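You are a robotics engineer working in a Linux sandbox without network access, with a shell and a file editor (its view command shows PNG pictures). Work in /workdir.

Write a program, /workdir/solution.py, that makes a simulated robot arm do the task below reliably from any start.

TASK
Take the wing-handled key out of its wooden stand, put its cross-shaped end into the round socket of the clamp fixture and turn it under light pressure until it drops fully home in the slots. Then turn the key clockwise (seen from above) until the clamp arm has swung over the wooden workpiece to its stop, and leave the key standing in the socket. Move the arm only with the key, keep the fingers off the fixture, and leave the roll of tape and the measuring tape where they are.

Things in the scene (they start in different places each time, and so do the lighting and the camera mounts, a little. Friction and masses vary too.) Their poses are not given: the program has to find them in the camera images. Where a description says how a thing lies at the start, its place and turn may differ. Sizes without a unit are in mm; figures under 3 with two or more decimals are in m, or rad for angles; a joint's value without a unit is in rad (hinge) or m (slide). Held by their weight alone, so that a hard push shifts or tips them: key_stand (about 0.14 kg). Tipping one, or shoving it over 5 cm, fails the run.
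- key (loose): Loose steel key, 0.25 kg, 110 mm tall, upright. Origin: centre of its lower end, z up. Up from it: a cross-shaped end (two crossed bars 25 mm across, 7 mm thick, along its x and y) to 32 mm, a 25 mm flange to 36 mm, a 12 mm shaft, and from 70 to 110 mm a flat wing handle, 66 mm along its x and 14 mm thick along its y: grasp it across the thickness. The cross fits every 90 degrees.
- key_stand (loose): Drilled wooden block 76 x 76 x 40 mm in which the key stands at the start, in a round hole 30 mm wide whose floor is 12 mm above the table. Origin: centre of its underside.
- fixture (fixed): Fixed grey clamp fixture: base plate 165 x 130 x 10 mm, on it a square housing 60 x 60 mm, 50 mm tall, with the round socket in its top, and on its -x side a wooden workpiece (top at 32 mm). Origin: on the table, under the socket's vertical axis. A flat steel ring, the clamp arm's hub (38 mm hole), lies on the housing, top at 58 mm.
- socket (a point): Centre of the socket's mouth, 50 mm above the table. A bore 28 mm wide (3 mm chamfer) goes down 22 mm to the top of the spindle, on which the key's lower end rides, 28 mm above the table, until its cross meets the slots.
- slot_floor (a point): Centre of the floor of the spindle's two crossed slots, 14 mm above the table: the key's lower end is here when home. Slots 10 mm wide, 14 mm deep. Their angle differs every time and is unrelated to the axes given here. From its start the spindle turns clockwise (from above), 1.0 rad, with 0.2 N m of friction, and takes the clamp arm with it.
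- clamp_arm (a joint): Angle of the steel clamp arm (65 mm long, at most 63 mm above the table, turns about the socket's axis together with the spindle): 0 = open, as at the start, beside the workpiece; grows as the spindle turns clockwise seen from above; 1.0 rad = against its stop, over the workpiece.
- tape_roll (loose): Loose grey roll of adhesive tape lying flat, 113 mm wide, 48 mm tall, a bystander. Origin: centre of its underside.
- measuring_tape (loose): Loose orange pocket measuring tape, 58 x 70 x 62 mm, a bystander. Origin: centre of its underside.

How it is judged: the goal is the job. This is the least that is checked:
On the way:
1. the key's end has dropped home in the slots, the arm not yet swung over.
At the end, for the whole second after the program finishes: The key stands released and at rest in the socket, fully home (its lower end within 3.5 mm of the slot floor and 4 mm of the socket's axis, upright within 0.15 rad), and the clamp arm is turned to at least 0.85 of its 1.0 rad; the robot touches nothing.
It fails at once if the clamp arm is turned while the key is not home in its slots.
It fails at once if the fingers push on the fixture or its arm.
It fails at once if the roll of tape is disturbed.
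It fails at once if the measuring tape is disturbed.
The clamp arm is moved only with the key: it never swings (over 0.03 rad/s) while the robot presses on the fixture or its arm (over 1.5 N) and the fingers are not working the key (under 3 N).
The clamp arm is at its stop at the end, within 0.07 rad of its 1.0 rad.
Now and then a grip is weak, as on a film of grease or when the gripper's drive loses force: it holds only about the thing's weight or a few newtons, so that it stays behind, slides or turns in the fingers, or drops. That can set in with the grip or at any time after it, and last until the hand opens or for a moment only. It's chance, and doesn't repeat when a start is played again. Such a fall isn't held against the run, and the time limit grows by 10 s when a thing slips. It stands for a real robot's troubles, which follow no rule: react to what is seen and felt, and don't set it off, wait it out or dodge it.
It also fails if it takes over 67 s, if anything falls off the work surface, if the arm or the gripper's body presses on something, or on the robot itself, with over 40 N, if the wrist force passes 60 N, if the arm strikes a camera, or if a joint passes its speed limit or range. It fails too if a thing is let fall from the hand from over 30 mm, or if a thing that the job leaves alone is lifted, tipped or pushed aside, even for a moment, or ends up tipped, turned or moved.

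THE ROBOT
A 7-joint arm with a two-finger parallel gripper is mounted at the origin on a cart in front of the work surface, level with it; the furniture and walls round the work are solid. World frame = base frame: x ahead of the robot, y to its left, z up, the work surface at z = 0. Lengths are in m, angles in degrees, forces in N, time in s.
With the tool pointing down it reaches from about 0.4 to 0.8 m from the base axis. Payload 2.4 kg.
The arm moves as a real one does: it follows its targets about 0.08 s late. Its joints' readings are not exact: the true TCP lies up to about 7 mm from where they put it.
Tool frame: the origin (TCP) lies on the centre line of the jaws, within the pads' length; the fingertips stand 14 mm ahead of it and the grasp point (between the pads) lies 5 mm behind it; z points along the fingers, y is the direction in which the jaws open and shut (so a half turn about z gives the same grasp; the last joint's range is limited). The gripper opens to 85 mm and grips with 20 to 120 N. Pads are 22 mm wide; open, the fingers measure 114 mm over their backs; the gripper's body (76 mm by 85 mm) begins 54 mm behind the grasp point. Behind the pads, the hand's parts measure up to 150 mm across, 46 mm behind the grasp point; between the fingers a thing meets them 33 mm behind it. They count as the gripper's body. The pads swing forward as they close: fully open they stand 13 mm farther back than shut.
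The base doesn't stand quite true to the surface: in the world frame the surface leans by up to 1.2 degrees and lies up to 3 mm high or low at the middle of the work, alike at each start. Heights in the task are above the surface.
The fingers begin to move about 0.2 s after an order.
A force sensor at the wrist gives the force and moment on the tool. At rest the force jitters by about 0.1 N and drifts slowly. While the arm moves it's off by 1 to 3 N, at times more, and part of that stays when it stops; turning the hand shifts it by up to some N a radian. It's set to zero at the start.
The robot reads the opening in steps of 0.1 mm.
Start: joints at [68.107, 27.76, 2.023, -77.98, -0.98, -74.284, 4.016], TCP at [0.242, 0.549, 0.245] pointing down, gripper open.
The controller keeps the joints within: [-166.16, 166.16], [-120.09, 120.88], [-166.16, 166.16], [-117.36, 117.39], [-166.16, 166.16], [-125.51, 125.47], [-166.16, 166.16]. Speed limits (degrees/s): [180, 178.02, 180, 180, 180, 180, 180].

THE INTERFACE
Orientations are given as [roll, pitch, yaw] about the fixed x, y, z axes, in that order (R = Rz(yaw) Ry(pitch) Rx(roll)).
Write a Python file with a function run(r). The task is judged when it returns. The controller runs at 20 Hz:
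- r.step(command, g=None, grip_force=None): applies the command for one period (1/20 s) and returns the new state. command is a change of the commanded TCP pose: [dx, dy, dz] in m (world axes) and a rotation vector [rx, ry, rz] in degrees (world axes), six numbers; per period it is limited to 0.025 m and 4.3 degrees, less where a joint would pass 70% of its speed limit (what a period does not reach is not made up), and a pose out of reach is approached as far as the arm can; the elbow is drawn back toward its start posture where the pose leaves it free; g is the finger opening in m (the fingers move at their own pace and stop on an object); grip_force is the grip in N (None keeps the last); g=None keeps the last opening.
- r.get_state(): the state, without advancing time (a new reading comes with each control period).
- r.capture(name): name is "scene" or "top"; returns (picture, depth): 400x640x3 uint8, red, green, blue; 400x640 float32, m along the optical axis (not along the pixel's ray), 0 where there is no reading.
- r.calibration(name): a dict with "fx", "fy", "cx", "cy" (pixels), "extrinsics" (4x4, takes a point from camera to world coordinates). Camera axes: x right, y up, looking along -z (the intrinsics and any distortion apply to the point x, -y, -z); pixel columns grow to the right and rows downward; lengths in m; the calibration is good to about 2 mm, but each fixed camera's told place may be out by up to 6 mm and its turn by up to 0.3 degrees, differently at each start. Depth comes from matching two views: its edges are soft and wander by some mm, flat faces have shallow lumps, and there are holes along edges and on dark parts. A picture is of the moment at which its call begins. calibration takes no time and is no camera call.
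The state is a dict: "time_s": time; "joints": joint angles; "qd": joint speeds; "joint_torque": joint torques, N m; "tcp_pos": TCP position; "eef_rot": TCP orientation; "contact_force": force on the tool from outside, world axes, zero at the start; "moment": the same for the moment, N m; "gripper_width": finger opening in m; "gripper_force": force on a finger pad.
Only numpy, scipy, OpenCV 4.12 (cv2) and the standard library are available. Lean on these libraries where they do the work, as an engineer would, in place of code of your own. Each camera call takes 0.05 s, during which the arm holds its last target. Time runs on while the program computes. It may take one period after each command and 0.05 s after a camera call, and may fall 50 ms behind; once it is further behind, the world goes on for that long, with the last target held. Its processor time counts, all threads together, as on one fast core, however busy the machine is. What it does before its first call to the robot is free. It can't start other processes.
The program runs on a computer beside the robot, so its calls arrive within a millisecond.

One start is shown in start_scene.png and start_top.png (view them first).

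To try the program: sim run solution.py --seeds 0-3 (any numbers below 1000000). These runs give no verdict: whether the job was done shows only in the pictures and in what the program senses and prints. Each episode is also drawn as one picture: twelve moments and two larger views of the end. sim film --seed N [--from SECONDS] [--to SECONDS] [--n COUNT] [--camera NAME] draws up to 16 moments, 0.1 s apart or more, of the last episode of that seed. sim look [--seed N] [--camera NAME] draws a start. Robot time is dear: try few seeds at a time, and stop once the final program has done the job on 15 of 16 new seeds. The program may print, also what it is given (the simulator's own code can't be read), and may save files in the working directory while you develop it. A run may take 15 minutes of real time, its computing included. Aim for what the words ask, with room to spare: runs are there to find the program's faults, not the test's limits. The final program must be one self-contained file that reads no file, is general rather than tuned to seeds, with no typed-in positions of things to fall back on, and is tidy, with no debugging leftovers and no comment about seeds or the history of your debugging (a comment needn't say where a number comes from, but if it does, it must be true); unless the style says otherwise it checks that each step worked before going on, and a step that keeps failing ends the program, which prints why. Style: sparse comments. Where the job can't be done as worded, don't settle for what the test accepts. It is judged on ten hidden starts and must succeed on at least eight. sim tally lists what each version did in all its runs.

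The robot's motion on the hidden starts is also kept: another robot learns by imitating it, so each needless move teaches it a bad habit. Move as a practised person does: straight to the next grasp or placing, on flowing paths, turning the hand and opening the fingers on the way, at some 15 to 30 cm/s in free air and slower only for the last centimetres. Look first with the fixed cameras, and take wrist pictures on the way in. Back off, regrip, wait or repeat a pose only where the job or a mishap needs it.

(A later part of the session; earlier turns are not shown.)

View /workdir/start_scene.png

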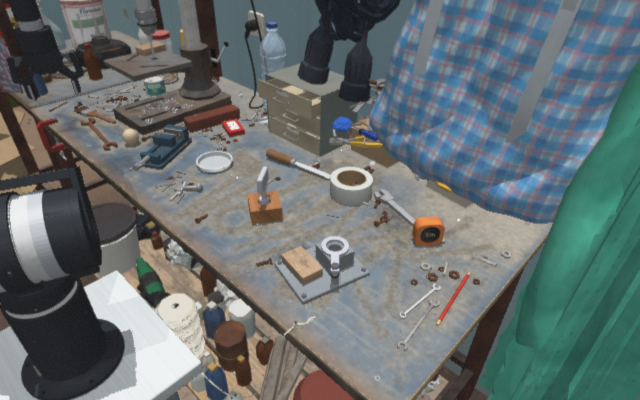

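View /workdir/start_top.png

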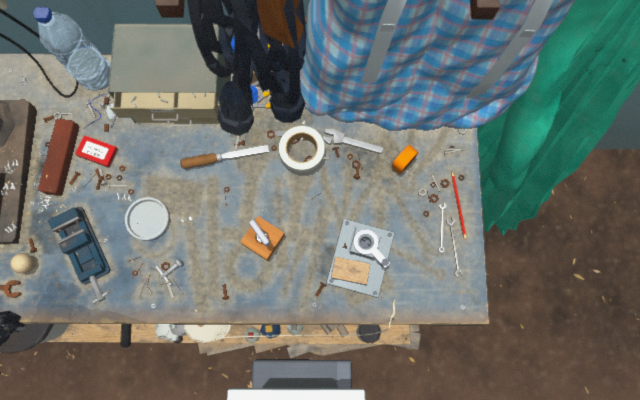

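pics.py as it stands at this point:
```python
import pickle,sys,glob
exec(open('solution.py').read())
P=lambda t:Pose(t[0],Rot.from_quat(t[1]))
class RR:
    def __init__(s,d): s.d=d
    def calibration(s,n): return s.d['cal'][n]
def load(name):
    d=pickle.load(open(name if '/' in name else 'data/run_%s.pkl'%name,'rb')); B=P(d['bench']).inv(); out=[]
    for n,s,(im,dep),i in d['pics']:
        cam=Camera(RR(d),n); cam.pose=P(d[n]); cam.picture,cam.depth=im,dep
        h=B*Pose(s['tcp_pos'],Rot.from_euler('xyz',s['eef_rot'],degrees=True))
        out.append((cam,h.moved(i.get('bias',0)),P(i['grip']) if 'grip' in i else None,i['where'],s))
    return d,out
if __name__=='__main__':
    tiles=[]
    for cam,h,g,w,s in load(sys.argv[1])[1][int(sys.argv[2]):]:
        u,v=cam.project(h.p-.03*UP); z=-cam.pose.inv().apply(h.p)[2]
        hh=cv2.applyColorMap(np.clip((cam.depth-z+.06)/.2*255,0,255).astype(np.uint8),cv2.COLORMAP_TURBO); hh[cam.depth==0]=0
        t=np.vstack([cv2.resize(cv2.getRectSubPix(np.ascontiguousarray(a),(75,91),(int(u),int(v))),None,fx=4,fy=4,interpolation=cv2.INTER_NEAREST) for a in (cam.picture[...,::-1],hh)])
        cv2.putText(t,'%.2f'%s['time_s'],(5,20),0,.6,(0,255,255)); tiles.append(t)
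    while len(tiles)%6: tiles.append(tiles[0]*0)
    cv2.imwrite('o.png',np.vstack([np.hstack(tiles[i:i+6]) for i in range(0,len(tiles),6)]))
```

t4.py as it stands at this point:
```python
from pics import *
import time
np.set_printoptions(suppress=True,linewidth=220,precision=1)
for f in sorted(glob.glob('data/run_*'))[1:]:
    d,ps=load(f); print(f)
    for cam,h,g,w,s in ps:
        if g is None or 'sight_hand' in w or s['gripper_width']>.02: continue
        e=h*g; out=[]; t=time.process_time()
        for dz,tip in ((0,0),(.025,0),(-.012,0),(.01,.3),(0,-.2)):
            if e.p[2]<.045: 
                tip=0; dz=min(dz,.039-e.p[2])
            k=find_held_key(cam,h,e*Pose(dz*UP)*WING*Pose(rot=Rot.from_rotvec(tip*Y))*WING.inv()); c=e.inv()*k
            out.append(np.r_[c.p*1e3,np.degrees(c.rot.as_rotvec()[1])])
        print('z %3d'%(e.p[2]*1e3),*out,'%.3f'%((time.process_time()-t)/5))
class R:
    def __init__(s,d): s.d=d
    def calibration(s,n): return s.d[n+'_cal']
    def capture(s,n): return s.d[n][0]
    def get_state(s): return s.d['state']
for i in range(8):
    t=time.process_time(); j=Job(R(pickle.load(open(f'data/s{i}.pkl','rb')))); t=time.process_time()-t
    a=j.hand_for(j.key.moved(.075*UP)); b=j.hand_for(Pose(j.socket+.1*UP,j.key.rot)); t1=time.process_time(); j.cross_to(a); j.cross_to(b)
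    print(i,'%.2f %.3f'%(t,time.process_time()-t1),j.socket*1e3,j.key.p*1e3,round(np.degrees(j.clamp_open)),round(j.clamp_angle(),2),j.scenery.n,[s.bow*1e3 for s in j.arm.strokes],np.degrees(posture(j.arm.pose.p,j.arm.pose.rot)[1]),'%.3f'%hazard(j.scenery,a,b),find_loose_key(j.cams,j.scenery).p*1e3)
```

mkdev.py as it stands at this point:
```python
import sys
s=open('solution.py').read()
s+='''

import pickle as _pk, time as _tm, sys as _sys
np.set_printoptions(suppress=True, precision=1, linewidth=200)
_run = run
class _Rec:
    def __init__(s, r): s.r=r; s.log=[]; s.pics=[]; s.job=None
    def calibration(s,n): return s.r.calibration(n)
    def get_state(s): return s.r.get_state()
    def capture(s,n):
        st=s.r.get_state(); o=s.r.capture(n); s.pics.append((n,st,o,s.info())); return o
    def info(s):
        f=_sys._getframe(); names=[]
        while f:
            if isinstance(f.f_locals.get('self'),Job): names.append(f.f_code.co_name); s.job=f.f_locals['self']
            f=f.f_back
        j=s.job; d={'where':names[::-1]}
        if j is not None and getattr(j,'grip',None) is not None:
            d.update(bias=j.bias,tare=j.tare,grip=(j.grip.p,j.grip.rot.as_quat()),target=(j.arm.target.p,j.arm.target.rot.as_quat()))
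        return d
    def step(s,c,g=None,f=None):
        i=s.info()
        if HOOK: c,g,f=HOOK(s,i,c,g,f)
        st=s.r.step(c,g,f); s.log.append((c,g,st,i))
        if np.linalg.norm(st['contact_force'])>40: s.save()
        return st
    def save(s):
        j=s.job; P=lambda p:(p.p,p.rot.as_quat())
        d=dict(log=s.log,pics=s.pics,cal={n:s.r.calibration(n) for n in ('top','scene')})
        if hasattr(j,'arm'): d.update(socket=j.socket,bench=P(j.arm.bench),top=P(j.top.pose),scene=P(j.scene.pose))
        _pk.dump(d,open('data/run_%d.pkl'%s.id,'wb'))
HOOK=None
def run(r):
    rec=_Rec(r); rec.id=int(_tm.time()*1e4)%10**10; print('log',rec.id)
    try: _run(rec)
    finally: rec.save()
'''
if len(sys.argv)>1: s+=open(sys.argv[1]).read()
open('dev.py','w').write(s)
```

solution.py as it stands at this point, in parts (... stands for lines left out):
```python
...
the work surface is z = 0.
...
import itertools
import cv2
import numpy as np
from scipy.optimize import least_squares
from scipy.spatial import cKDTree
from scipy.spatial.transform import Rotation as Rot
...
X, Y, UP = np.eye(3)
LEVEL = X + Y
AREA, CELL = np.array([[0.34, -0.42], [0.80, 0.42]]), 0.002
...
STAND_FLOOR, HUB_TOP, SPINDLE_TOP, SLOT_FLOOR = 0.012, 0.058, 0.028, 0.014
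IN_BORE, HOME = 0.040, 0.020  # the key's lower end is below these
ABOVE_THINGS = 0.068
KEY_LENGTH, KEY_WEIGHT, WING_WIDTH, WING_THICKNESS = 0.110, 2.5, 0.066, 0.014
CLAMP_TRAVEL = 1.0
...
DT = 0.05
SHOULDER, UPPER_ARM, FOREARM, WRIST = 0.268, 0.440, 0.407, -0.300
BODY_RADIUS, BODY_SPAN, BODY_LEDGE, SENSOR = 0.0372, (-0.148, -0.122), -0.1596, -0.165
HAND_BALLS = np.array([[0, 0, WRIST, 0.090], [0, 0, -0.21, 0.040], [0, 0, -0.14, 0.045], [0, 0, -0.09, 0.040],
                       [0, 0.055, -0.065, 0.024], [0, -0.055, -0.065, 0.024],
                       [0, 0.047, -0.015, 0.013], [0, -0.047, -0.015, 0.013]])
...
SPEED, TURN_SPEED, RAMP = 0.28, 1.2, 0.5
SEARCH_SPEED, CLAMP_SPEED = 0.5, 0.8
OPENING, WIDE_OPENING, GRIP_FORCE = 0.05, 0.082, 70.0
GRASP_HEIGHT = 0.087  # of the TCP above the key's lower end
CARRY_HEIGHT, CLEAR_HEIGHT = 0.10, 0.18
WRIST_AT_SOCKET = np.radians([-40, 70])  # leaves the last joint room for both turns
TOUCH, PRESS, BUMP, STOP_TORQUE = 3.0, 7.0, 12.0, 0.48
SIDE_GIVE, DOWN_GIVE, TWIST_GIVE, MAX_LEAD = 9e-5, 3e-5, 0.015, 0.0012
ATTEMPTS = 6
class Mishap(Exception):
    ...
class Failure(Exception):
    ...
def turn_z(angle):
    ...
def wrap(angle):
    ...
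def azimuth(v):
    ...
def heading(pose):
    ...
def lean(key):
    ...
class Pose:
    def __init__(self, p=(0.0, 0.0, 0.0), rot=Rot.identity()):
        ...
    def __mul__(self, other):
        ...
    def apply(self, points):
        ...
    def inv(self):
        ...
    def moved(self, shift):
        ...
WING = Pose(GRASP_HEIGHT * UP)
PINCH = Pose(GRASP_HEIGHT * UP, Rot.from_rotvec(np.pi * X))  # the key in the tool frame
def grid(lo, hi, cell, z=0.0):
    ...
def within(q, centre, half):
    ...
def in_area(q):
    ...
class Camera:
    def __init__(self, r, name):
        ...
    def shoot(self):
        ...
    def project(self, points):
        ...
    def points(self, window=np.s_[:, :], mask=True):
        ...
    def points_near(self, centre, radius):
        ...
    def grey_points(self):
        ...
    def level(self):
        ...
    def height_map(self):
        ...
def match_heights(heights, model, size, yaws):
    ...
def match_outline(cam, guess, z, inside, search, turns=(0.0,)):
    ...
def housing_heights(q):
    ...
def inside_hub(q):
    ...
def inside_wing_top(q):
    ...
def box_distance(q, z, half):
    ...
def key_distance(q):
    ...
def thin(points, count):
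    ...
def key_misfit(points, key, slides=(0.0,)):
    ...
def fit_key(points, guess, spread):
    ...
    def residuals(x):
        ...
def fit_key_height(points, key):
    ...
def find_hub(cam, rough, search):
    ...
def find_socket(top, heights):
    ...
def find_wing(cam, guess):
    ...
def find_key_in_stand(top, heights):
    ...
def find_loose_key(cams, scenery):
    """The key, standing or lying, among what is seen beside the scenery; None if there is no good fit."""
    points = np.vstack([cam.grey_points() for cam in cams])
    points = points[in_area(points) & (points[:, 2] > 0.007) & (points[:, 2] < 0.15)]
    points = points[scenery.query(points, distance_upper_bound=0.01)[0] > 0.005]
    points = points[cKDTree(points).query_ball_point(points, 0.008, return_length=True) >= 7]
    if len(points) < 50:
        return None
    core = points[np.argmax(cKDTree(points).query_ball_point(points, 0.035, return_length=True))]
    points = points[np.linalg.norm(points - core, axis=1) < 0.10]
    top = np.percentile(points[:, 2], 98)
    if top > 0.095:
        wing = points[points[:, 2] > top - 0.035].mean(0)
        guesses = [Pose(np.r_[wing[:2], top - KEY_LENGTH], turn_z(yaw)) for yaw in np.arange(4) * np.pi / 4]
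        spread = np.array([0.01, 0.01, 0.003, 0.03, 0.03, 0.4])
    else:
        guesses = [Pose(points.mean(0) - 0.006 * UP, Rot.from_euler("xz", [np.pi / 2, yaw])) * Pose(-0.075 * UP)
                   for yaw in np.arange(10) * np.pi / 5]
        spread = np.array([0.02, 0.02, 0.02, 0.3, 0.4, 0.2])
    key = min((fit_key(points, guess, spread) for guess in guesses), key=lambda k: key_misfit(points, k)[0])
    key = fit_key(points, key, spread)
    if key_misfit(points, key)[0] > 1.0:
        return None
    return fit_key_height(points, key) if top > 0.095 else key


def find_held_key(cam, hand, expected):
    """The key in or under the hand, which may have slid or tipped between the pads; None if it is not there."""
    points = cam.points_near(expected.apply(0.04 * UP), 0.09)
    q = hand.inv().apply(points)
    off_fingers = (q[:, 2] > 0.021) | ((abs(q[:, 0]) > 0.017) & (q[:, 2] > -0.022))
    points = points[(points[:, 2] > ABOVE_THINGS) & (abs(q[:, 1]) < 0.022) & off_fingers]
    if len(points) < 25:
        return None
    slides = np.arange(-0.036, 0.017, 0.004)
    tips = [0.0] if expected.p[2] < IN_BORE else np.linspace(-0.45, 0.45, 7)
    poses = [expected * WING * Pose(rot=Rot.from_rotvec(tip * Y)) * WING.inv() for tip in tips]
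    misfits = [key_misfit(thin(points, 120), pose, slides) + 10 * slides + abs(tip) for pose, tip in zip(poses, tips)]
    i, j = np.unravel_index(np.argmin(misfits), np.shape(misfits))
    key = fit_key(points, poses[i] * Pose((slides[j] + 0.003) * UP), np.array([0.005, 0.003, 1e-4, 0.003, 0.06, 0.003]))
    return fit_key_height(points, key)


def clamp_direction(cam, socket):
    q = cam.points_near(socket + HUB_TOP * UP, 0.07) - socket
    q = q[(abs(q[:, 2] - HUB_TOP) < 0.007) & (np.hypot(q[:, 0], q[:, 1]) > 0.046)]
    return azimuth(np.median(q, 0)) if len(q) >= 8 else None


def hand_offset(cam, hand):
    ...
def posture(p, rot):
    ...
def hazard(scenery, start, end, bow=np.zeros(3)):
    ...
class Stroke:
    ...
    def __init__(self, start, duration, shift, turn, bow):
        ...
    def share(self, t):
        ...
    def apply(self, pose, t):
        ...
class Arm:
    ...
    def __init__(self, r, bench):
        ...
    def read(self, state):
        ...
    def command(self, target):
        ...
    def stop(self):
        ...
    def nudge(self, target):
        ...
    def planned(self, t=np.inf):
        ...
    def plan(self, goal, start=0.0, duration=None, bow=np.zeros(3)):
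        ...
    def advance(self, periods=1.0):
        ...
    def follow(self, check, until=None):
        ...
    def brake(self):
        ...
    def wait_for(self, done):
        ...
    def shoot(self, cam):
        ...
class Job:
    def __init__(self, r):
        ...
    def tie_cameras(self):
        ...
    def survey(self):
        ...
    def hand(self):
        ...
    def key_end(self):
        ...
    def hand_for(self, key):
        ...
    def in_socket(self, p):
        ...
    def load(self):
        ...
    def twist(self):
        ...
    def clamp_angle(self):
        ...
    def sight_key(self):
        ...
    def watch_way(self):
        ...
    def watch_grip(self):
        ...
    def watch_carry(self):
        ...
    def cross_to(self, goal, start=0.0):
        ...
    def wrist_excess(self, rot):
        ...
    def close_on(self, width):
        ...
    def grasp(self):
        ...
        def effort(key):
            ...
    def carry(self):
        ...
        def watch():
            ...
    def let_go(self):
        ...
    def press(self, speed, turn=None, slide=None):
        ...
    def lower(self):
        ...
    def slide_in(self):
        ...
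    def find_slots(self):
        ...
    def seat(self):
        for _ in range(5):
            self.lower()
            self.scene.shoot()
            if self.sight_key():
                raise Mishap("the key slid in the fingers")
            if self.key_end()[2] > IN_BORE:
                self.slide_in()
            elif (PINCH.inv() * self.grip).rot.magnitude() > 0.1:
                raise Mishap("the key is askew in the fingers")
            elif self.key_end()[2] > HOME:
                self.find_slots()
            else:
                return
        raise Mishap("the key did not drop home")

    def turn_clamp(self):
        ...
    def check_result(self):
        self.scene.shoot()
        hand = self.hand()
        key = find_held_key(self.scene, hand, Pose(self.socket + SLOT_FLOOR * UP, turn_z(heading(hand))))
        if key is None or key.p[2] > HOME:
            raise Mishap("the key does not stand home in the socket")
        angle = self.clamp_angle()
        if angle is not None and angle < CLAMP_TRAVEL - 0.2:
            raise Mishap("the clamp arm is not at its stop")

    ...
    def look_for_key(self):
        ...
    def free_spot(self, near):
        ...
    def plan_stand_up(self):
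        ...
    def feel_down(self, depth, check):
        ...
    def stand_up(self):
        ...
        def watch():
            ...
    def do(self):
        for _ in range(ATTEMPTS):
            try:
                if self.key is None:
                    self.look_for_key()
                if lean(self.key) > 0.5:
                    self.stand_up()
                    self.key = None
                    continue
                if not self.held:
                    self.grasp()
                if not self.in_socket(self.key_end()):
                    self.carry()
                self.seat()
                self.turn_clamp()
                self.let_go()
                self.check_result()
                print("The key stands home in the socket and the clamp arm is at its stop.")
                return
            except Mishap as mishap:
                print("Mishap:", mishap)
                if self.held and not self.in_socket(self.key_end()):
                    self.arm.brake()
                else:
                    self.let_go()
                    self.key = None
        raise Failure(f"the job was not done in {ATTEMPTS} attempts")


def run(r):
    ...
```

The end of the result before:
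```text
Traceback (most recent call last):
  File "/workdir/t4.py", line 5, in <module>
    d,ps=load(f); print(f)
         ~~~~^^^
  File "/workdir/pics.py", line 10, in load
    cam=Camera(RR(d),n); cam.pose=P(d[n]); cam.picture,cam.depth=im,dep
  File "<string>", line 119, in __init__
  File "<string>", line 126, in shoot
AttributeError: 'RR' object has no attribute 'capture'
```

```bash
cd /workdir; sed -i "s/    def calibration(s,n): return s.d\['cal'\]\[n\]/&\n    def capture(s,n): return [p[2] for p in s.d['pics'] if p[0]==n][0]/" pics.py; OMP_NUM_THREADS=1 OPENBLAS_NUM_THREADS=1 python3 t4.py | sed 's/array//g'
```

```text
data/run_2155838.pkl
z 100 [ 3.5 -2.7 -0.  -0.7] [ 3.3 -2.6 -0.  -0.4] [ 3.5 -2.7 -0.  -0.7] [-16.7  -2.7  -4.5  11.7] [ 3.8 -2.8  0.1 -0.8] 0.024
z 100 [ 1.3 -0.8 -1.  -0.1] [ 1.2 -0.9 -1.   0. ] [ 1.3 -0.8 -1.  -0.1] [-19.5  -0.4  -5.   12.3] [ 2.  -0.7 -1.  -0.8] 0.016
z  95 [ 1.3  0.7 -1.  -0.3] [ 1.4  0.7 -1.  -0.3] [ 1.3  0.7 -1.  -0.3] [-18.5   1.3  -5.3  10.8] [ 1.6  0.8 -1.  -0.6] 0.020
z  29 [ 1.1  0.2 -0.  -0.5] [ 0.8  0.2  0.6 -0.3] [ 1.1  0.2 -0.  -0.5] [ 0.8  0.2  0.6 -0.3] [ 1.1  0.2 -0.  -0.5] 0.011
z  15 [ 2.2 -0.4 -1.  -1. ] [ 1.8 -0.4 -1.5 -0.7] [ 2.2 -0.4 -1.  -1. ] [ 2.3 -0.5 -1.  -1.1] [ 2.2 -0.4 -1.  -1. ] 0.012
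data/run_2156418.pkl
z 100 [-1.3 -1.4  1.  -1.3] [-2.4 -1.5  1.   1.3] [-1.3 -1.4  1.  -1.3] [-2.  -1.5  1.   0.9] [-4.8 -1.7  0.2  3. ] 0.031
z 100 [-1.3 -1.2 -4.  -1.1] [-0.8 -1.3 -4.  -1.9] [-1.3 -1.2 -4.  -1.1] [-0.7 -1.3 -4.  -1.9] [-0.9 -1.2 -4.2 -1.9] 0.034
z  94 [-2.3 -0.3 -3.  -0.6] [-2.2 -0.4 -3.   0. ] [-2.3 -0.3 -3.  -0.6] [-2.1 -0.3 -3.  -1.4] [-0.3 -0.4 -2.1 -2.6] 0.039
z  32 [ 2.  -0.6 -4.  -1.6] [ 0.  -0.5 -4.3  0.9] [ 2.  -0.6 -4.  -1.6] [ 0.  -0.5 -4.3  0.9] [ 2.  -0.6 -4.  -1.6] 0.018
z  18 [ 8.3  4.9 -2.9 -2.3] [ 9.1  5.1 -2.5 -2.9] [ 8.3  4.9 -2.9 -2.3] [13.1  5.3 -1.6 -5.5] [ 8.3  4.9 -2.9 -2.3] 0.019
data/run_2156419.pkl
z 100 [ 0.8 -1.2 -0.  -0.8] [ 1.2 -1.2  0.  -1.2] [ 0.8 -1.2 -0.  -0.8] [ 1.3 -1.2  0.  -1.4] [ 1.5 -1.2 -0.  -1.5] 0.017
z 100 [ 0.5 -1.2 -1.  -1.2] [ 0.8 -1.  -1.  -1.4] [ 0.5 -1.2 -1.  -1.2] [ 0.3 -1.2 -1.  -1.2] [ 1.  -1.1 -1.  -1.6] 0.021
z  96 [ 1.3 -0.1 -1.   0.3] [ 1.6 -0.1 -1.  -0.4] [ 1.3 -0.1 -1.   0.3] [ 1.7 -0.1 -1.  -0.5] [ 2.8 -0.  -1.  -1.9] 0.019
z  28 [-2.4  1.3  0.1  2.3] [-1.2  1.2 -0.5  0.8] [-2.4  1.3  0.1  2.3] [-3.8  1.3  0.2  4. ] [-2.4  1.3  0.1  2.3] 0.009
z  14 [ 1.6  1.2 -1.   0.6] [ 1.7  1.2 -1.6  0.6] [ 1.6  1.2 -1.   0.6] [ 1.5  1.3 -1.   0.7] [ 1.6  1.2 -1.   0.6] 0.009
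data/run_2156938.pkl
z 100 [ 1.8  0.  -0.   0.8] [ 1.8  0.  -0.   0.9] [ 1.8  0.  -0.   0.8] [-10.2   1.   -1.6   7.2] [1.7 0.3 0.2 0.9] 0.016
z 100 [ 0.2 -1.5  1.   1.1] [ 0.3 -1.5  1.   1. ] [ 0.2 -1.5  1.   1.1] [ 0.4 -1.5  1.   1. ] [-7.1 -0.6 -2.7  5.3] 0.017
z  95 [ 2.4 -0.1  2.  -1.5] [ 2.5 -0.1  2.  -1.7] [ 2.4 -0.1  2.  -1.5] [-9.8  0.4 -1.6  5.9] [ 2.5 -0.1  2.  -1.5] 0.018
z  27 [ 2.4 -0.5  0.  -2.1] [ 2.  -0.6  0.3 -1.9] [ 2.4 -0.5  0.  -2.1] [ 1.4 -0.4  0.  -1.5] [ 2.4 -0.5  0.  -2.1] 0.008
z  14 [-3.3 -2.8 -1.9  2.3] [-4.3 -2.7 -2.   3. ] [-3.3 -2.8 -1.9  2.3] [-3.2 -2.7 -1.9  2.3] [-3.3 -2.8 -1.9  2.3] 0.007
data/run_2156940.pkl
z 100 [ 3.6 -2.8  1.   1. ] [ 3.9 -2.4  1.   0.9] [ 3.6 -2.8  1.   1. ] [ 3.7 -2.6  1.   1.1] [ 3.8 -2.8  1.3  1.1] 0.022
z 100 [ 3.2  0.3  1.  -1.2] [ 3.4  0.4  1.  -1.3] [ 3.2  0.3  1.  -1.2] [-16.4   0.   -4.6  10.7] [ 3.1  0.3  0.1 -1. ] 0.019
z  96 [ 2.   0.5  0.  -0.6] [ 1.8  0.5  0.  -0.5] [ 2.   0.5  0.  -0.6] [-16.2   0.3  -5.7  10.1] [ 2.4  0.4  0.1 -0.9] 0.019
z  28 [-2.   1.  -0.   0.9] [-3.1  0.8 -0.4  1.7] [-2.   1.  -0.   0.9] [-3.   0.8  0.   1.6] [-2.   1.  -0.   0.9] 0.013
z  14 [-0.6 -1.8 -1.   0.5] [-1.4 -1.8 -1.5  1.1] [-0.6 -1.8 -1.   0.5] [-1.6 -1.8 -1.   1.2] [-0.6 -1.8 -1.   0.5] 0.011
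data/run_2156944.pkl
z 101 [ 1.6 -2.3 -9.   1.3] [ 1.4 -2.3 -9.   1.5] [ 1.6 -2.3 -9.   1.3] [ 1.6 -2.3 -9.   1.2] [ 1.7 -2.4 -8.8  1.1] 0.024
z 101 [  1.5  -1.2 -10.   -0.1] [  1.4  -1.2 -10.    0.1] [  1.5  -1.2 -10.   -0.1] [  1.7  -1.  -10.   -0.2] [  1.9  -1.4 -10.   -0.3] 0.026
z  95 [ 2.4  0.5 -9.  -0.8] [ 2.   0.5 -9.  -0.5] [ 2.4  0.5 -9.  -0.8] [ 2.5 -0.1 -9.  -1. ] [ 3.2  0.2 -9.  -1.4] 0.017
z  39 [ 1.6 -2.1 -8.1 -0.2] [ 1.6 -2.1 -8.1 -0.2] [ 1.7 -2.1 -8.  -0.3] [ 1.6 -2.1 -8.1 -0.2] [ 1.6 -2.1 -8.1 -0.2] 0.009
z  25 [ 2.9 -2.8 -9.  -1.7] [ 1.  -2.7 -9.1 -0.5] [ 2.9 -2.8 -9.  -1.7] [ 1.2 -2.7 -9.  -0.6] [ 2.9 -2.8 -9.  -1.7] 0.007
0 0.45 0.033 [ 480.5 -158.5    0. ] [580.6 218.8  12. ] -150 -0.06 117568 [([0., 0., 0.]), ([0., 0., 0.])] [ 0.2 74.2 -0.4] 0.108 [580.5 218.8  12.4]
1 0.30 0.004 [564.5 191.    0. ] [426.2  25.3  12. ] -102 0.0 120009 [([0., 0., 0.]), ([0., 0., 0.])] [ 0.3 75.2  0.1] 0.000 [424.   14.7  15.6]
2 0.37 0.008 [ 583.5 -108.     0. ] [430.9  68.5  12. ] -143 -0.0 113508 [([0., 0., 0.]), ([ 0., -0.,  0.])] [ 0.4 74.9 -0.9] 0.000 [428.2  59.6  14.5]
3 0.33 0.009 [500.  87.   0.] [ 517.7 -193.8   12. ] -119 0.01 118181 [([0., 0., 0.]), ([ 0., -0.,  0.])] [ 0.5 74.4 -0.7] 0.000 [ 509.  -199.1   15.3]
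4 0.30 0.010 [494.5 131.    0. ] [ 626.3 -201.2   12. ] -124 -0.02 119741 [([0., 0., 0.]), ([ 0., -0.,  0.])] [ 0.3 75.  -0.4] 0.000 [ 621.4 -202.4   14.4]
5 0.31 0.010 [466.5  73.5   0. ] [ 628. -223.   12.] -133 0.0 119472 [([0., 0., 0.]), ([ 0., -0.,  0.])] [ 0.3 75.  -0.3] 0.000 [ 619.1 -224.4   13.2]
6 0.44 0.008 [ 471.  -170.5    0. ] [471.1 137.4  12. ] -129 0.04 121087 [([0., 0., 0.]), ([ 0., -0.,  0.])] [ 0.5 74.2 -0.5] 0.000 [466.2 136.   13.2]
7 0.41 0.007 [537.5 100.    0. ] [554.6 -95.4  12. ] -137 -0.03 117273 [([0., 0., 0.]), ([0., 0., 0.])] [ 0.4 75.1 -0.7] 0.000 [543.8 -98.4  14.7]
```

```bash
cd /workdir; sed -i 's/+ 10 \* slides + abs(tip) for/+ 10 * slides + 0.15 * abs(tip) for/' solution.py; sed -i 's/find_loose_key(j.cams,j.scenery).p\*1e3)/*[((k.apply(WING.p)-j.key.apply(WING.p))*1e3,round(np.degrees(lean(k))),round(np.degrees(wrap(2*heading(k)-2*heading(j.key))\/2))) for k in (find_loose_key(j.cams,j.scenery),find_loose_key(j.cams[1:],j.scenery))])/; s/j.socket\*1e3,j.key.p\*1e3,round(np.degrees(j.clamp_open)),round(j.clamp_angle(),2),j.scenery.n,\[s.bow\*1e3 for s in j.arm.strokes\],np.degrees(posture(j.arm.pose.p,j.arm.pose.rot)\[1\]),//' t4.py;  OMP_NUM_THREADS=1 OPENBLAS_NUM_THREADS=1 python3 t4.py | sed 's/array//g' | grep -v "^z  [1-3]"
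```

```text
data/run_2155838.pkl
z 100 [ 3.5 -2.7 -0.  -0.7] [ 3.3 -2.6 -0.  -0.4] [ 3.5 -2.7 -0.  -0.7] [ 3.4 -2.6 -0.  -0.5] [ 3.8 -2.8  0.1 -0.8] 0.030
z 100 [ 1.3 -0.8 -1.  -0.1] [ 1.2 -0.9 -1.   0. ] [ 1.3 -0.8 -1.  -0.1] [ 1.1 -0.9 -1.   0.2] [ 2.  -0.7 -1.  -0.8] 0.016
z  95 [ 1.3  0.7 -1.  -0.3] [ 1.4  0.7 -1.  -0.3] [ 1.3  0.7 -1.  -0.3] [ 1.2  0.6 -1.  -0.1] [-8.9  1.9 -3.6  5.6] 0.015
data/run_2156418.pkl
z 100 [-1.3 -1.4  1.  -1.3] [-2.4 -1.5  1.   1.3] [-1.3 -1.4  1.  -1.3] [-2.  -1.5  1.   0.9] [-4.8 -1.7  0.2  3. ] 0.021
z 100 [-1.3 -1.2 -4.  -1.1] [-0.8 -1.3 -4.  -1.9] [-1.3 -1.2 -4.  -1.1] [-0.7 -1.3 -4.  -1.9] [-3.3 -1.3 -4.1  3.6] 0.023
z  94 [-2.3 -0.3 -3.  -0.6] [-2.2 -0.4 -3.   0. ] [-2.3 -0.3 -3.  -0.6] [-2.1 -0.3 -3.  -1.4] [-0.3 -0.4 -2.1 -2.6] 0.022
data/run_2156419.pkl
z 100 [ 0.8 -1.2 -0.  -0.8] [ 1.2 -1.2  0.  -1.2] [ 0.8 -1.2 -0.  -0.8] [ 1.3 -1.2  0.  -1.4] [ 1.5 -1.2 -0.  -1.5] 0.023
z 100 [ 0.5 -1.2 -1.  -1.2] [ 0.8 -1.  -1.  -1.4] [ 0.5 -1.2 -1.  -1.2] [ 0.3 -1.2 -1.  -1.2] [ 1.  -1.1 -1.  -1.6] 0.030
z  96 [ 1.3 -0.1 -1.   0.3] [ 1.6 -0.1 -1.  -0.4] [ 1.3 -0.1 -1.   0.3] [ 1.7 -0.1 -1.  -0.5] [ 2.8 -0.  -1.  -1.9] 0.025
data/run_2156938.pkl
z 100 [ 1.8  0.  -0.   0.8] [ 1.8  0.  -0.   0.9] [ 1.8  0.  -0.   0.8] [ 1.8  0.1 -0.   0.9] [1.7 0.3 0.2 0.9] 0.019
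z 100 [ 0.2 -1.5  1.   1.1] [ 0.3 -1.5  1.   1. ] [ 0.2 -1.5  1.   1.1] [ 0.4 -1.5  1.   1. ] [-7.1 -0.6 -2.7  5.3] 0.026
z  95 [ 2.4 -0.1  2.  -1.5] [ 2.5 -0.1  2.  -1.7] [ 2.4 -0.1  2.  -1.5] [ 2.7 -0.1  2.  -1.7] [ 2.5 -0.1  2.  -1.5] 0.028
data/run_2156940.pkl
z 100 [ 3.6 -2.8  1.   1. ] [ 3.9 -2.4  1.   0.9] [-5.3  0.1 -2.   6.4] [ 3.7 -2.6  1.   1.1] [ 3.8 -2.8  1.3  1.1] 0.028
z 100 [ 3.2  0.3  1.  -1.2] [ 3.4  0.4  1.  -1.3] [ 3.2  0.3  1.  -1.2] [ 3.2  0.5  1.  -1.2] [ 3.1  0.3  0.1 -1. ] 0.023
z  96 [ 2.   0.5  0.  -0.6] [ 1.8  0.5  0.  -0.5] [ 2.   0.5  0.  -0.6] [ 2.   0.6  0.  -0.7] [-6.   0.2 -2.8  4.1] 0.022
data/run_2156944.pkl
z 101 [ 1.6 -2.3 -9.   1.3] [ 1.4 -2.3 -9.   1.5] [ 1.6 -2.3 -9.   1.3] [ 1.6 -2.3 -9.   1.2] [ 1.7 -2.4 -8.8  1.1] 0.025
z 101 [  1.5  -1.2 -10.   -0.1] [  1.4  -1.2 -10.    0.1] [  1.5  -1.2 -10.   -0.1] [  1.7  -1.  -10.   -0.2] [  1.9  -1.4 -10.   -0.3] 0.033
z  95 [ 2.4  0.5 -9.  -0.8] [ 2.   0.5 -9.  -0.5] [ 2.4  0.5 -9.  -0.8] [ 2.5 -0.1 -9.  -1. ] [ 3.2  0.2 -9.  -1.4] 0.030
0 0.36 0.026 0.108 (([-0.4,  0.8,  0.4]), 1, -5) (([ 1.4, -0.6, -1.7]), 4, -8)
1 0.36 0.005 0.000 (([-2.1, -6.1,  3.5]), 3, 9) (([-0.3, -8.5,  4. ]), 2, 3)
2 0.35 0.007 0.000 (([-1.3, -8.1,  2.5]), 1, -21) (([-1.6, -8.1,  2. ]), 2, 22)
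3 0.36 0.010 0.000 (([-2.5, -2.2,  3. ]), 5, 12) (([-2.5, -6.7,  1.8]), 2, 7)
4 0.34 0.013 0.000 (([-6.5, -2.5,  2.4]), 1, -8) (([-5.3, -6. ,  3. ]), 1, 17)
5 0.37 0.015 0.000 (([-6.2,  0.7,  1.1]), 2, 20) (([-3.6, -4.9,  0. ]), 3, 20)
6 0.38 0.007 0.000 (([-5.4, -3.4,  1.2]), 1, -18) (([-7.3, -4.1,  0.6]), 2, -22)
7 0.40 0.009 0.000 (([-8.3, -1.8,  2.6]), 2, -11) (([-8.4, -1.4,  3.1]), 2, -9)
```

```bash
cd /workdir; cat > t5.py <<'E'
from pics import *
import scipy.optimize as so, pics
ls=so.least_squares
def wrapls(*a,**k):
    o=ls(*a,**k); print(o.nfev,o.njev,o.status,round(o.cost,1),o.x.round(2)); return o
class R:
    def __init__(s,d): s.d=d
    def calibration(s,n): return s.d[n+'_cal']
    def capture(s,n): return s.d[n][0]
    def get_state(s): return s.d['state']
j=Job(R(pickle.load(open(f'data/s2.pkl','rb'))))
pics.least_squares=wrapls
find_loose_key(j.cams[1:],j.scenery)
E
python3 t5.py
```

```text
6 None 2 68.5 [ 0.09 -0.15 -0.18 -0.73  0.37 -1.86]
8 None 2 81.8 [-0.07 -0.2   0.09  0.37  0.21  2.1 ]
7 None 2 79.7 [-0.17 -0.09  0.03  0.41  0.17  0.15]
6 None 2 66.8 [-0.18  0.04 -0.14  0.78 -0.13  0.1 ]
3 None 2 66.3 [-0.01  0.   -0.    0.21 -0.06  0.  ]
```

```bash
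cd /workdir; python3 - <<'E'
s=open('solution.py').read()
s=s.replace("""        wing = points[points[:, 2] > top - 0.035].mean(0)
""","""        face = points[points[:, 2] > top - 0.035].mean(0)
        wing = face + 0.009 * turn_z(azimuth(face - cams[-1].pose.p)).apply(X)
""")
a=s.index("    slides = np.arange(-0.036"); b=s.index("def clamp_direction")
s=s[:a]+'''    slides, few = np.arange(-0.036, 0.017, 0.004), thin(points, 120)
    starts = []
    for tip in [0.0] if expected.p[2] < IN_BORE else np.linspace(-0.45, 0.45, 7):
        pose = expected * WING * Pose(rot=Rot.from_rotvec(tip * Y)) * WING.inv()
        misfits = key_misfit(few, pose, slides) + 10 * slides + 0.15 * abs(tip)
        starts.append((misfits.min(), pose * Pose((slides[np.argmin(misfits)] + 0.003) * UP)))
    spread = np.array([0.005, 0.003, 1e-4, 0.003, 0.06, 0.003])
    fits = [fit_key(points, pose, spread) for _, pose in sorted(starts, key=lambda start: start[0])[:2]]
    return fit_key_height(points, min(fits, key=lambda key: key_misfit(few, key, (-0.004, 0.0)).min()))


'''+s[b:]
open('solution.py','w').write(s)
E
OMP_NUM_THREADS=1 OPENBLAS_NUM_THREADS=1 python3 t4.py | sed 's/array//g' | grep -v "^z  [1-3]"
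```

```text
data/run_2155838.pkl
z 100 [ 3.5 -2.7 -0.  -0.7] [ 3.3 -2.6 -0.  -0.4] [ 3.5 -2.7 -0.  -0.7] [ 3.4 -2.6 -0.  -0.5] [ 3.8 -2.8  0.1 -0.8] 0.043
z 100 [ 1.3 -0.8 -1.  -0.1] [ 1.2 -0.9 -1.   0. ] [ 1.3 -0.8 -1.  -0.1] [ 1.1 -0.9 -1.   0.2] [ 2.  -0.7 -1.  -0.8] 0.032
z  95 [ 1.3  0.7 -1.  -0.3] [ 1.4  0.7 -1.  -0.3] [ 1.3  0.7 -1.  -0.3] [ 1.2  0.6 -1.  -0.1] [ 1.6  0.8 -1.  -0.6] 0.030
data/run_2156418.pkl
z 100 [-1.3 -1.4  1.  -1.3] [-2.4 -1.5  1.   1.3] [-1.3 -1.4  1.  -1.3] [-2.  -1.5  1.   0.9] [-0.9 -1.4  0.8 -2.4] 0.054
z 100 [-1.3 -1.2 -4.  -1.1] [-0.8 -1.3 -4.  -1.9] [-1.3 -1.2 -4.  -1.1] [-0.7 -1.3 -4.  -1.9] [-0.9 -1.2 -4.2 -1.9] 0.062
z  94 [-2.3 -0.3 -3.  -0.6] [-2.2 -0.4 -3.   0. ] [-2.3 -0.3 -3.  -0.6] [-2.1 -0.3 -3.  -1.4] [-0.3 -0.4 -2.1 -2.6] 0.041
data/run_2156419.pkl
z 100 [ 0.8 -1.2 -0.  -0.8] [ 1.2 -1.2  0.  -1.2] [ 0.8 -1.2 -0.  -0.8] [ 1.3 -1.2  0.  -1.4] [ 1.5 -1.2 -0.  -1.5] 0.046
z 100 [ 0.5 -1.2 -1.  -1.2] [ 0.8 -1.  -1.  -1.4] [ 0.5 -1.2 -1.  -1.2] [ 0.3 -1.2 -1.  -1.2] [ 1.  -1.1 -1.  -1.6] 0.054
z  96 [ 4.8 -0.2 -1.1 -4.9] [ 4.2 -0.2 -1.4 -4.5] [ 4.  -0.2 -1.  -4.4] [ 4.3 -0.2 -1.2 -4.6] [-0.9 -0.2 -0.3  4.4] 0.051
data/run_2156938.pkl
z 100 [ 1.8  0.  -0.   0.8] [ 1.8  0.  -0.   0.9] [ 1.8  0.  -0.   0.8] [ 1.8  0.1 -0.   0.9] [1.7 0.3 0.2 0.9] 0.042
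z 100 [ 0.2 -1.5  1.   1.1] [ 0.3 -1.5  1.   1. ] [ 0.2 -1.5  1.   1.1] [ 0.4 -1.5  1.   1. ] [ 0.3 -1.5  1.1  1. ] 0.043
z  95 [ 2.4 -0.1  2.  -1.5] [ 2.5 -0.1  2.  -1.7] [ 2.4 -0.1  2.  -1.5] [ 2.7 -0.1  2.  -1.7] [ 2.5 -0.1  2.  -1.5] 0.040
data/run_2156940.pkl
z 100 [ 3.6 -2.8  1.   1. ] [ 3.9 -2.4  1.   0.9] [ 3.6 -2.8  1.   1. ] [ 3.7 -2.6  1.   1.1] [ 3.8 -2.8  1.3  1.1] 0.049
z 100 [ 3.2  0.3  1.  -1.2] [ 3.4  0.4  1.  -1.3] [ 3.2  0.3  1.  -1.2] [ 3.2  0.5  1.  -1.2] [ 3.1  0.3  0.1 -1. ] 0.043
z  96 [ 2.   0.5  0.  -0.6] [ 1.8  0.5  0.  -0.5] [ 2.   0.5  0.  -0.6] [ 2.   0.6  0.  -0.7] [ 2.4  0.4  0.1 -0.9] 0.040
data/run_2156944.pkl
z 101 [ 1.6 -2.3 -9.   1.3] [ 1.4 -2.3 -9.   1.5] [ 1.6 -2.3 -9.   1.3] [ 1.6 -2.3 -9.   1.2] [ 1.7 -2.4 -8.8  1.1] 0.045
z 101 [  1.5  -1.2 -10.   -0.1] [  1.4  -1.2 -10.    0.1] [  1.5  -1.2 -10.   -0.1] [  1.7  -1.  -10.   -0.2] [  1.9  -1.4 -10.   -0.3] 0.052
z  95 [ 2.4  0.5 -9.  -0.8] [ 2.   0.5 -9.  -0.5] [ 2.4  0.5 -9.  -0.8] [ 2.5 -0.1 -9.  -1. ] [ 3.2  0.2 -9.  -1.4] 0.047
0 0.39 0.031 0.108 (([-5.1,  4.7,  0.4]), 3, -5) (([-0.9,  1.7, -2.2]), 1, -7)
1 0.41 0.007 0.000 (([-1.4,  1. ,  3.2]), 3, 10) (([-3.9, -9.1,  4.2]), 1, 11)
2 0.37 0.007 0.000 (([0.3, 3.3, 1.8]), 3, -1) (([0.5, 2.8, 1.5]), 2, 0)
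3 0.37 0.010 0.000 (([2.1, 1.7, 2.6]), 3, 4) (([-2.5, -6.6,  1.8]), 2, 7)
4 0.37 0.014 0.000 (([3.3, 2.7, 2.7]), 1, 3) (([-2.1, -7.9,  3.4]), 1, 6)
5 0.36 0.016 0.000 (([0.6, 2.8, 1.5]), 1, 0) (([0.4, 3.5, 1.5]), 2, 0)
6 0.40 0.007 0.000 (([2.2, 2.8, 2.7]), 1, 1) (([2. , 2.5, 2.2]), 1, 0)
7 0.42 0.009 0.000 (([2.6, 0.9, 2. ]), 5, -9) (([-8.3, -1.4,  3.1]), 2, -9)
```

```bash
cd /workdir; python3 - <<'E'
s=open('solution.py').read()
a=s.index("        face = points[points"); b=s.index("    else:\n        guesses = [Pose(points.mean")
s=s[:a]+'''        face = points[points[:, 2] > top - 0.035].mean(0) * LEVEL + (top - KEY_LENGTH) * UP
        away = turn_z(azimuth(face - cams[-1].pose.p)).apply(X)
        guesses = [Pose(face + depth * away, turn_z(yaw)) for yaw in np.arange(6) * np.pi / 6 for depth in (0.006, 0.016)]
        spread = np.array([0.01, 0.01, 1e-4, 0.03, 0.03, 0.4])
'''+s[b:]
s=s.replace('''    if key_misfit(points, key)[0] > 1.0:
        return None
    return fit_key_height(points, key) if top > 0.095 else key
''','''    return key if key_misfit(points, key)[0] < 1.0 else None
''')
a=s.index("    starts = []"); b=s.index("def clamp_direction")
s=s[:a]+'''    starts = []
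    for tip in [0.0] if expected.p[2] < IN_BORE else [0.0, -0.15, 0.15, -0.3, 0.3, -0.45, 0.45]:
        pose = expected * WING * Pose(rot=Rot.from_rotvec(tip * Y)) * WING.inv()
        misfits = key_misfit(few, pose, slides) + 10 * slides + 0.15 * abs(tip)
        starts.append((misfits.min(), pose * Pose((slides[np.argmin(misfits)] + 0.003) * UP)))
    spread = np.array([0.005, 0.003, 1e-4, 0.003, 0.06, 0.003])
    key = fit_key(points, starts[0][1], spread)
    best = min(starts, key=lambda start: start[0])
    if best is not starts[0]:
        tipped = fit_key(points, best[1], spread)
        if key_misfit(points, tipped)[0] < key_misfit(points, key)[0] - 0.04:
            key = tipped
    return fit_key_height(points, key)


'''+s[b:]
a=s.index("        self.scene.shoot()\n        hand = self.hand()\n        key = find_held"); b=s.index("            raise Mishap(\"the key does not stand home")
s=s[:a]+'''        self.look_for_key()
        if not self.in_socket(self.key.apply(WING.p) - WING.p) or self.key.p[2] > HOME:
'''+s[b:]
open('solution.py','w').write(s)
E
OMP_NUM_THREADS=1 OPENBLAS_NUM_THREADS=1 python3 t4.py | sed 's/array//g' | grep -v "^z  [1-3]"
```

```text
data/run_2155838.pkl
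z 100 [ 3.5 -2.7 -0.  -0.7] [ 3.3 -2.6 -0.  -0.4] [ 3.5 -2.7 -0.  -0.7] [ 3.4 -2.6 -0.  -0.5] [ 3.8 -2.8  0.1 -0.8] 0.043
z 100 [ 1.3 -0.8 -1.  -0.1] [ 1.2 -0.9 -1.   0. ] [ 1.3 -0.8 -1.  -0.1] [ 1.1 -0.9 -1.   0.2] [ 2.  -0.7 -1.  -0.8] 0.033
z  95 [ 1.3  0.7 -1.  -0.3] [ 1.4  0.7 -1.  -0.3] [ 1.3  0.7 -1.  -0.3] [ 1.2  0.6 -1.  -0.1] [ 1.8  0.7 -0.8 -0.6] 0.026
data/run_2156418.pkl
z 100 [-1.3 -1.4  1.  -1.3] [-2.4 -1.5  1.   1.3] [-1.3 -1.4  1.  -1.3] [-2.  -1.5  1.   0.9] [-0.3 -1.6  0.9 -4.4] 0.041
z 100 [-1.3 -1.2 -4.  -1.1] [-0.8 -1.3 -4.  -1.9] [-1.3 -1.2 -4.  -1.1] [-0.7 -1.3 -4.  -1.9] [-0.1 -1.3 -3.1 -4. ] 0.049
z  94 [-2.3 -0.3 -3.  -0.6] [-2.2 -0.4 -3.   0. ] [-2.3 -0.3 -3.  -0.6] [-2.1 -0.3 -3.  -1.4] [ 1.1 -0.6 -1.9 -4.4] 0.051
data/run_2156419.pkl
z 100 [ 0.8 -1.2 -0.  -0.8] [ 1.2 -1.2  0.  -1.2] [ 0.8 -1.2 -0.  -0.8] [ 1.3 -1.2  0.  -1.4] [ 1.5 -1.2 -0.  -1.5] 0.036
z 100 [ 0.5 -1.2 -1.  -1.2] [ 0.8 -1.  -1.  -1.4] [ 0.5 -1.2 -1.  -1.2] [-2.1 -1.2  1.   6.1] [ 1.  -1.1 -1.  -1.6] 0.043
z  96 [ 1.3 -0.1 -1.   0.3] [ 1.6 -0.1 -1.  -0.4] [ 1.3 -0.1 -1.   0.3] [-2.  -0.3 -0.   6. ] [ 4.3 -0.2 -1.3 -4.7] 0.039
data/run_2156938.pkl
z 100 [ 1.8  0.  -0.   0.8] [ 1.8  0.  -0.   0.9] [ 1.8  0.  -0.   0.8] [ 1.8  0.1 -0.   0.9] [ 3.4  1.1  3.  -9.7] 0.020
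z 100 [ 0.2 -1.5  1.   1.1] [ 0.3 -1.5  1.   1. ] [ 0.2 -1.5  1.   1.1] [ 0.4 -1.5  1.   1. ] [ 0.4 -1.5  0.5  0.7] 0.020
z  95 [ 2.4 -0.1  2.  -1.5] [ 2.5 -0.1  2.  -1.7] [ 2.4 -0.1  2.  -1.5] [ 2.7 -0.1  2.  -1.7] [ 3.6  0.2  1.8 -3.7] 0.018
data/run_2156940.pkl
z 100 [ 3.6 -2.8  1.   1. ] [ 3.9 -2.4  1.   0.9] [ 3.6 -2.8  1.   1. ] [ 3.7 -2.6  1.   1.1] [ 3.8 -2.8  1.3  1.1] 0.026
z 100 [ 3.2  0.3  1.  -1.2] [ 3.4  0.4  1.  -1.3] [ 3.2  0.3  1.  -1.2] [ 3.2  0.5  1.  -1.2] [ 3.5  0.5  0.4 -1.3] 0.019
z  96 [ 2.   0.5  0.  -0.6] [ 1.8  0.5  0.  -0.5] [ 2.   0.5  0.  -0.6] [ 2.   0.6  0.  -0.7] [ 2.4  0.5  0.3 -1.1] 0.019
data/run_2156944.pkl
z 101 [ 1.6 -2.3 -9.   1.3] [ 1.4 -2.3 -9.   1.5] [ 1.6 -2.3 -9.   1.3] [ 1.6 -2.3 -9.   1.2] [ 1.7 -2.4 -8.8  1.1] 0.021
z 101 [  1.5  -1.2 -10.   -0.1] [  1.4  -1.2 -10.    0.1] [  1.5  -1.2 -10.   -0.1] [  1.7  -1.  -10.   -0.2] [  1.9  -1.4 -10.   -0.3] 0.025
z  95 [ 2.4  0.5 -9.  -0.8] [ 2.   0.5 -9.  -0.5] [ 2.4  0.5 -9.  -0.8] [ 2.5 -0.1 -9.  -1. ] [ 3.2  0.2 -9.  -1.4] 0.023
0 0.34 0.039 0.108 (([-6. ,  5.6,  0.6]), 2, -6) (([-5.7,  6. , -1.1]), 2, -8)
1 0.39 0.005 0.000 (([ 2.8, -2.1,  2.4]), 2, -3) (([-1. ,  0.8,  1.6]), 2, 6)
2 0.37 0.008 0.000 (([0.2, 3.7, 2.3]), 4, -1) (([0.6, 2.4, 0.4]), 2, 0)
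3 0.33 0.006 0.000 (([3.2, 1. , 4.1]), 1, 1) (([ 2.6,  1.5, -0.5]), 2, 3)
4 0.31 0.011 0.000 (([4.1, 1.9, 2.1]), 1, 4) (([ 5.8, -0.3,  1.4]), 2, 0)
5 0.40 0.011 0.000 (([0.6, 3.2, 1.5]), 0, 0) (([ 0.5,  3.3, -0.7]), 2, 0)
6 0.42 0.009 0.000 (([1.9, 2.8, 1.2]), 1, 1) (([2. , 2.4, 0. ]), 1, 0)
7 0.42 0.012 0.000 (([1. , 5.1, 2.6]), 2, 3) (([1.8, 2.9, 1.3]), 3, -3)
```

```bash
cd /workdir; python3 - <<'E'
s=open('mkdev.py').read()
s=s.replace("HOOK=None\n","""HOOK=None
def _trace(name):
    f=getattr(Job,name)
    def g(self,*a,**k):
        t=lambda:self.arm.r.get_state()['time_s']
        try: o=f(self,*a,**k)
        finally:
            gg=PINCH.inv()*self.grip; extra=''
            if name=='look_for_key' and self.key is not None: extra='key %s lean %.0f head %.0f clamp %s'%((self.key.p-self.socket)*1e3,np.degrees(lean(self.key)),np.degrees(heading(self.key)),self.clamp_angle())
            print('%.2f'%t(),name,'end',(self.key_end()-self.socket)*1e3,'grip',gg.p*1e3,'%.1f'%np.degrees(gg.rot.as_rotvec()[1]),'bias',self.bias*1e3,'yaw %.0f'%np.degrees(heading(self.arm.pose)),extra)
        return o
    setattr(Job,name,g)
for _n in ('grasp','sight_key','slide_in','find_slots','turn_clamp','look_for_key','stand_up'): _trace(_n)
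""")
s=s.replace("    finally: rec.save()","""    finally:
        rec.save()
        weak=[(round(s['time_s'],2),round(s['gripper_force'])) for c,g,s,i in rec.log if g==0 and s['gripper_force']<45 and 'grasp' not in i['where']]
        print('weak',weak[:6],len(weak),'q7 %.0f %.0f'%(min(l[2]['joints'][6] for l in rec.log),max(l[2]['joints'][6] for l in rec.log)),'q4 %.0f'%min(l[2]['joints'][3] for l in rec.log),'Mz %.2f %.2f'%(min(l[2]['moment'][2] for l in rec.log),max(l[2]['moment'][2] for l in rec.log)))""")
open('mkdev.py','w').write(s)
E
mkdir -p old; mv data/run_* old/; python3 mkdev.py; sim run dev.py --seeds 8-11
```

```text
seed 8: ran (17.71 s, 0.51 s of it while the program computed)
  peaks (forces smoothed over 0.04 s; joint_speed as a share of its limit): {'wrist_N': 13.21, 'joint_speed': 0.23}
  printed:
    log 2165858436
    3.55 grasp end [120.9 302.1  11.9] grip [0. 0. 0.] 0.0 bias [ 2.6 -6.1  0.8] yaw 83 
    5.30 sight_key end [ 24.5  64.1 100.7] grip [-0.2  0.  -0. ] 0.0 bias [ 2.1 -5.6  0.8] yaw 43 
    5.55 sight_key end [  4.5  11.9 101. ] grip [0.7 0.  0.4] 0.0 bias [ 1.9 -5.4  0.8] yaw 34 
    5.80 sight_key end [ 1.4  0.6 99. ] grip [0.9 0.  0.4] 0.0 bias [ 1.8 -5.2  0.8] yaw 32 
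    7.95 sight_key end [ 0.5  0.3 28.8] grip [0.9 0.  0.8] 0.0 bias [ 1.8 -5.2  0.8] yaw 32 
    10.70 find_slots end [ 0.6  0.1 26.5] grip [0.9 0.  0.8] 0.0 bias [ 1.8 -5.2  0.8] yaw 104 
    11.55 sight_key end [ 0.8  0.  15.4] grip [0.9 0.  1.2] 0.0 bias [ 1.8 -5.2  0.8] yaw 104 
    13.60 turn_clamp end [ 0.3  0.7 15.3] grip [0.9 0.  1.2] 0.0 bias [ 1.8 -5.2  0.8] yaw 38 
    16.41 look_for_key end [ -91.3 -223.4  134.5] grip [0.9 0.  1.2] 0.0 bias [ 1.8 -5.2  0.8] yaw 10 
    Giving up: the key is nowhere to be seen
    weak [] 0 q7 -108 4 q4 -107 Mz -0.04 0.75
seed 9: ran (17.1 s, 0.4 s of it while the program computed)
  peaks (forces smoothed over 0.04 s; joint_speed as a share of its limit): {'wrist_N': 8.26, 'joint_speed': 0.25}
  printed:
    log 2165862982
    4.97 grasp end [  90.  -420.3   12.4] grip [0. 0. 0.] 0.0 bias [-0.3 -2.8  1.1] yaw -49 
    7.07 sight_key end [ -3.5 -74.5 102.7] grip [4.4 0.  1. ] -3.6 bias [ 1.4 -1.4  1.1] yaw -49 
    7.32 sight_key end [  2.1 -17.  102.3] grip [5.1 0.  0.6] -2.0 bias [ 1.7 -1.   1.1] yaw -49 
    7.57 sight_key end [ 1.6 -0.2 97.6] grip [4.7 0.  0.3] -1.3 bias [ 1.9 -0.9  1.1] yaw -49 
    10.67 sight_key end [ 0.4  0.3 14.1] grip [ 4.7  0.  -0.1] -0.9 bias [ 1.9 -0.9  1.1] yaw -49 
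    12.87 turn_clamp end [-4.8 -1.4 14.1] grip [ 4.7  0.  -0.1] -0.9 bias [ 1.9 -0.9  1.1] yaw -117 
    15.80 look_for_key end [-155.4  245.9  132.9] grip [ 4.7  0.  -0.1] -0.9 bias [ 1.9 -0.9  1.1] yaw -87 
    Giving up: the key is nowhere to be seen
    weak [] 0 q7 4 138 q4 -100 Mz -0.02 0.75
seed 10: ran (16.41 s, 0.46 s of it while the program computed)
  peaks (forces smoothed over 0.04 s; joint_speed as a share of its limit): {'wrist_N': 12.28, 'joint_speed': 0.53}
  printed:
    log 2165860203
    4.55 grasp end [  87.3 -318.9   12. ] grip [0. 0. 0.] 0.0 bias [-0.5 -4.   1.4] yaw 116 
    6.30 sight_key end [ 21.7 -72.4 101.5] grip [-0.6 -0.   0. ] 0.0 bias [ 1.1 -4.5  1.4] yaw 71 
    6.55 sight_key end [  6.8 -13.4 101.9] grip [0.9 0.  0.5] 0.0 bias [ 1.5 -4.7  1.4] yaw 61 
    6.80 sight_key end [ 2.6  1.4 99.8] grip [ 1.  -0.   0.5] 0.0 bias [ 1.7 -4.9  1.4] yaw 58 
    10.00 sight_key end [ 0.5  0.4 13.2] grip [ 1.  -0.   0.2] 0.0 bias [ 1.7 -4.9  1.4] yaw 58 
    12.20 turn_clamp end [ 0.9  0.1 13.2] grip [ 1.  -0.   0.2] 0.0 bias [ 1.7 -4.9  1.4] yaw -13 
    15.06 look_for_key end [-141.2  221.1  133.7] grip [ 1.  -0.   0.2] 0.0 bias [ 1.7 -4.9  1.4] yaw 17 
    Giving up: the key is nowhere to be seen
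    weak [] 0 q7 -130 35 q4 -103 Mz -0.05 0.76
seed 11: ran (17.19 s, 0.69 s of it while the program computed)
  peaks (forces smoothed over 0.04 s; joint_speed as a share of its limit): {'wrist_N': 13.48, 'joint_speed': 0.23}
  printed:
    log 2165860235
    3.80 grasp end [106.8 306.1  12.2] grip [0. 0. 0.] 0.0 bias [-5.6 -4.2 -2.6] yaw 23 
    5.55 sight_key end [ 18.2  61.3 100.9] grip [-2.7  0.   0.8] 0.0 bias [-5.5 -4.6 -2.6] yaw 16 
    5.80 sight_key end [ -1.2   8.7 101. ] grip [-3.   0.   0.8] 0.0 bias [-5.5 -4.5 -2.6] yaw 15 
    6.05 sight_key end [-1.3 -0.3 98.6] grip [-3.3  0.   0.8] 0.0 bias [-5.6 -4.2 -2.6] yaw 14 
    8.20 sight_key end [ 0.4  0.1 28.4] grip [-3.3  0.   0.8] 0.0 bias [-5.6 -4.2 -2.6] yaw 15 
    9.90 find_slots end [ 0.9 -0.2 26.1] grip [-3.3  0.   0.8] 0.0 bias [-5.6 -4.2 -2.6] yaw 56 
    10.75 sight_key end [ 0.9 -0.3 14.2] grip [-3.3 -0.   0.5] 0.0 bias [-5.6 -4.2 -2.6] yaw 56 
    12.80 turn_clamp end [-0.1  1.  14.1] grip [-3.3 -0.   0.5] 0.0 bias [-5.6 -4.2 -2.6] yaw -8 
    15.89 look_for_key end [-160.3 -190.3  133.6] grip [-3.3 -0.   0.5] 0.0 bias [-5.6 -4.2 -2.6] yaw -36 
    Giving up: the key is nowhere to be seen
    weak [] 0 q7 -78 4 q4 -104 Mz -0.08 0.69
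seed 8 drawn, picture: /workdir/pics/film_24_8.png
seed 9 drawn, picture: /workdir/pics/film_24_9.png
seed 10 drawn, picture: /workdir/pics/film_24_10.png
seed 11 drawn, picture: /workdir/pics/film_24_11.png
4 run
```

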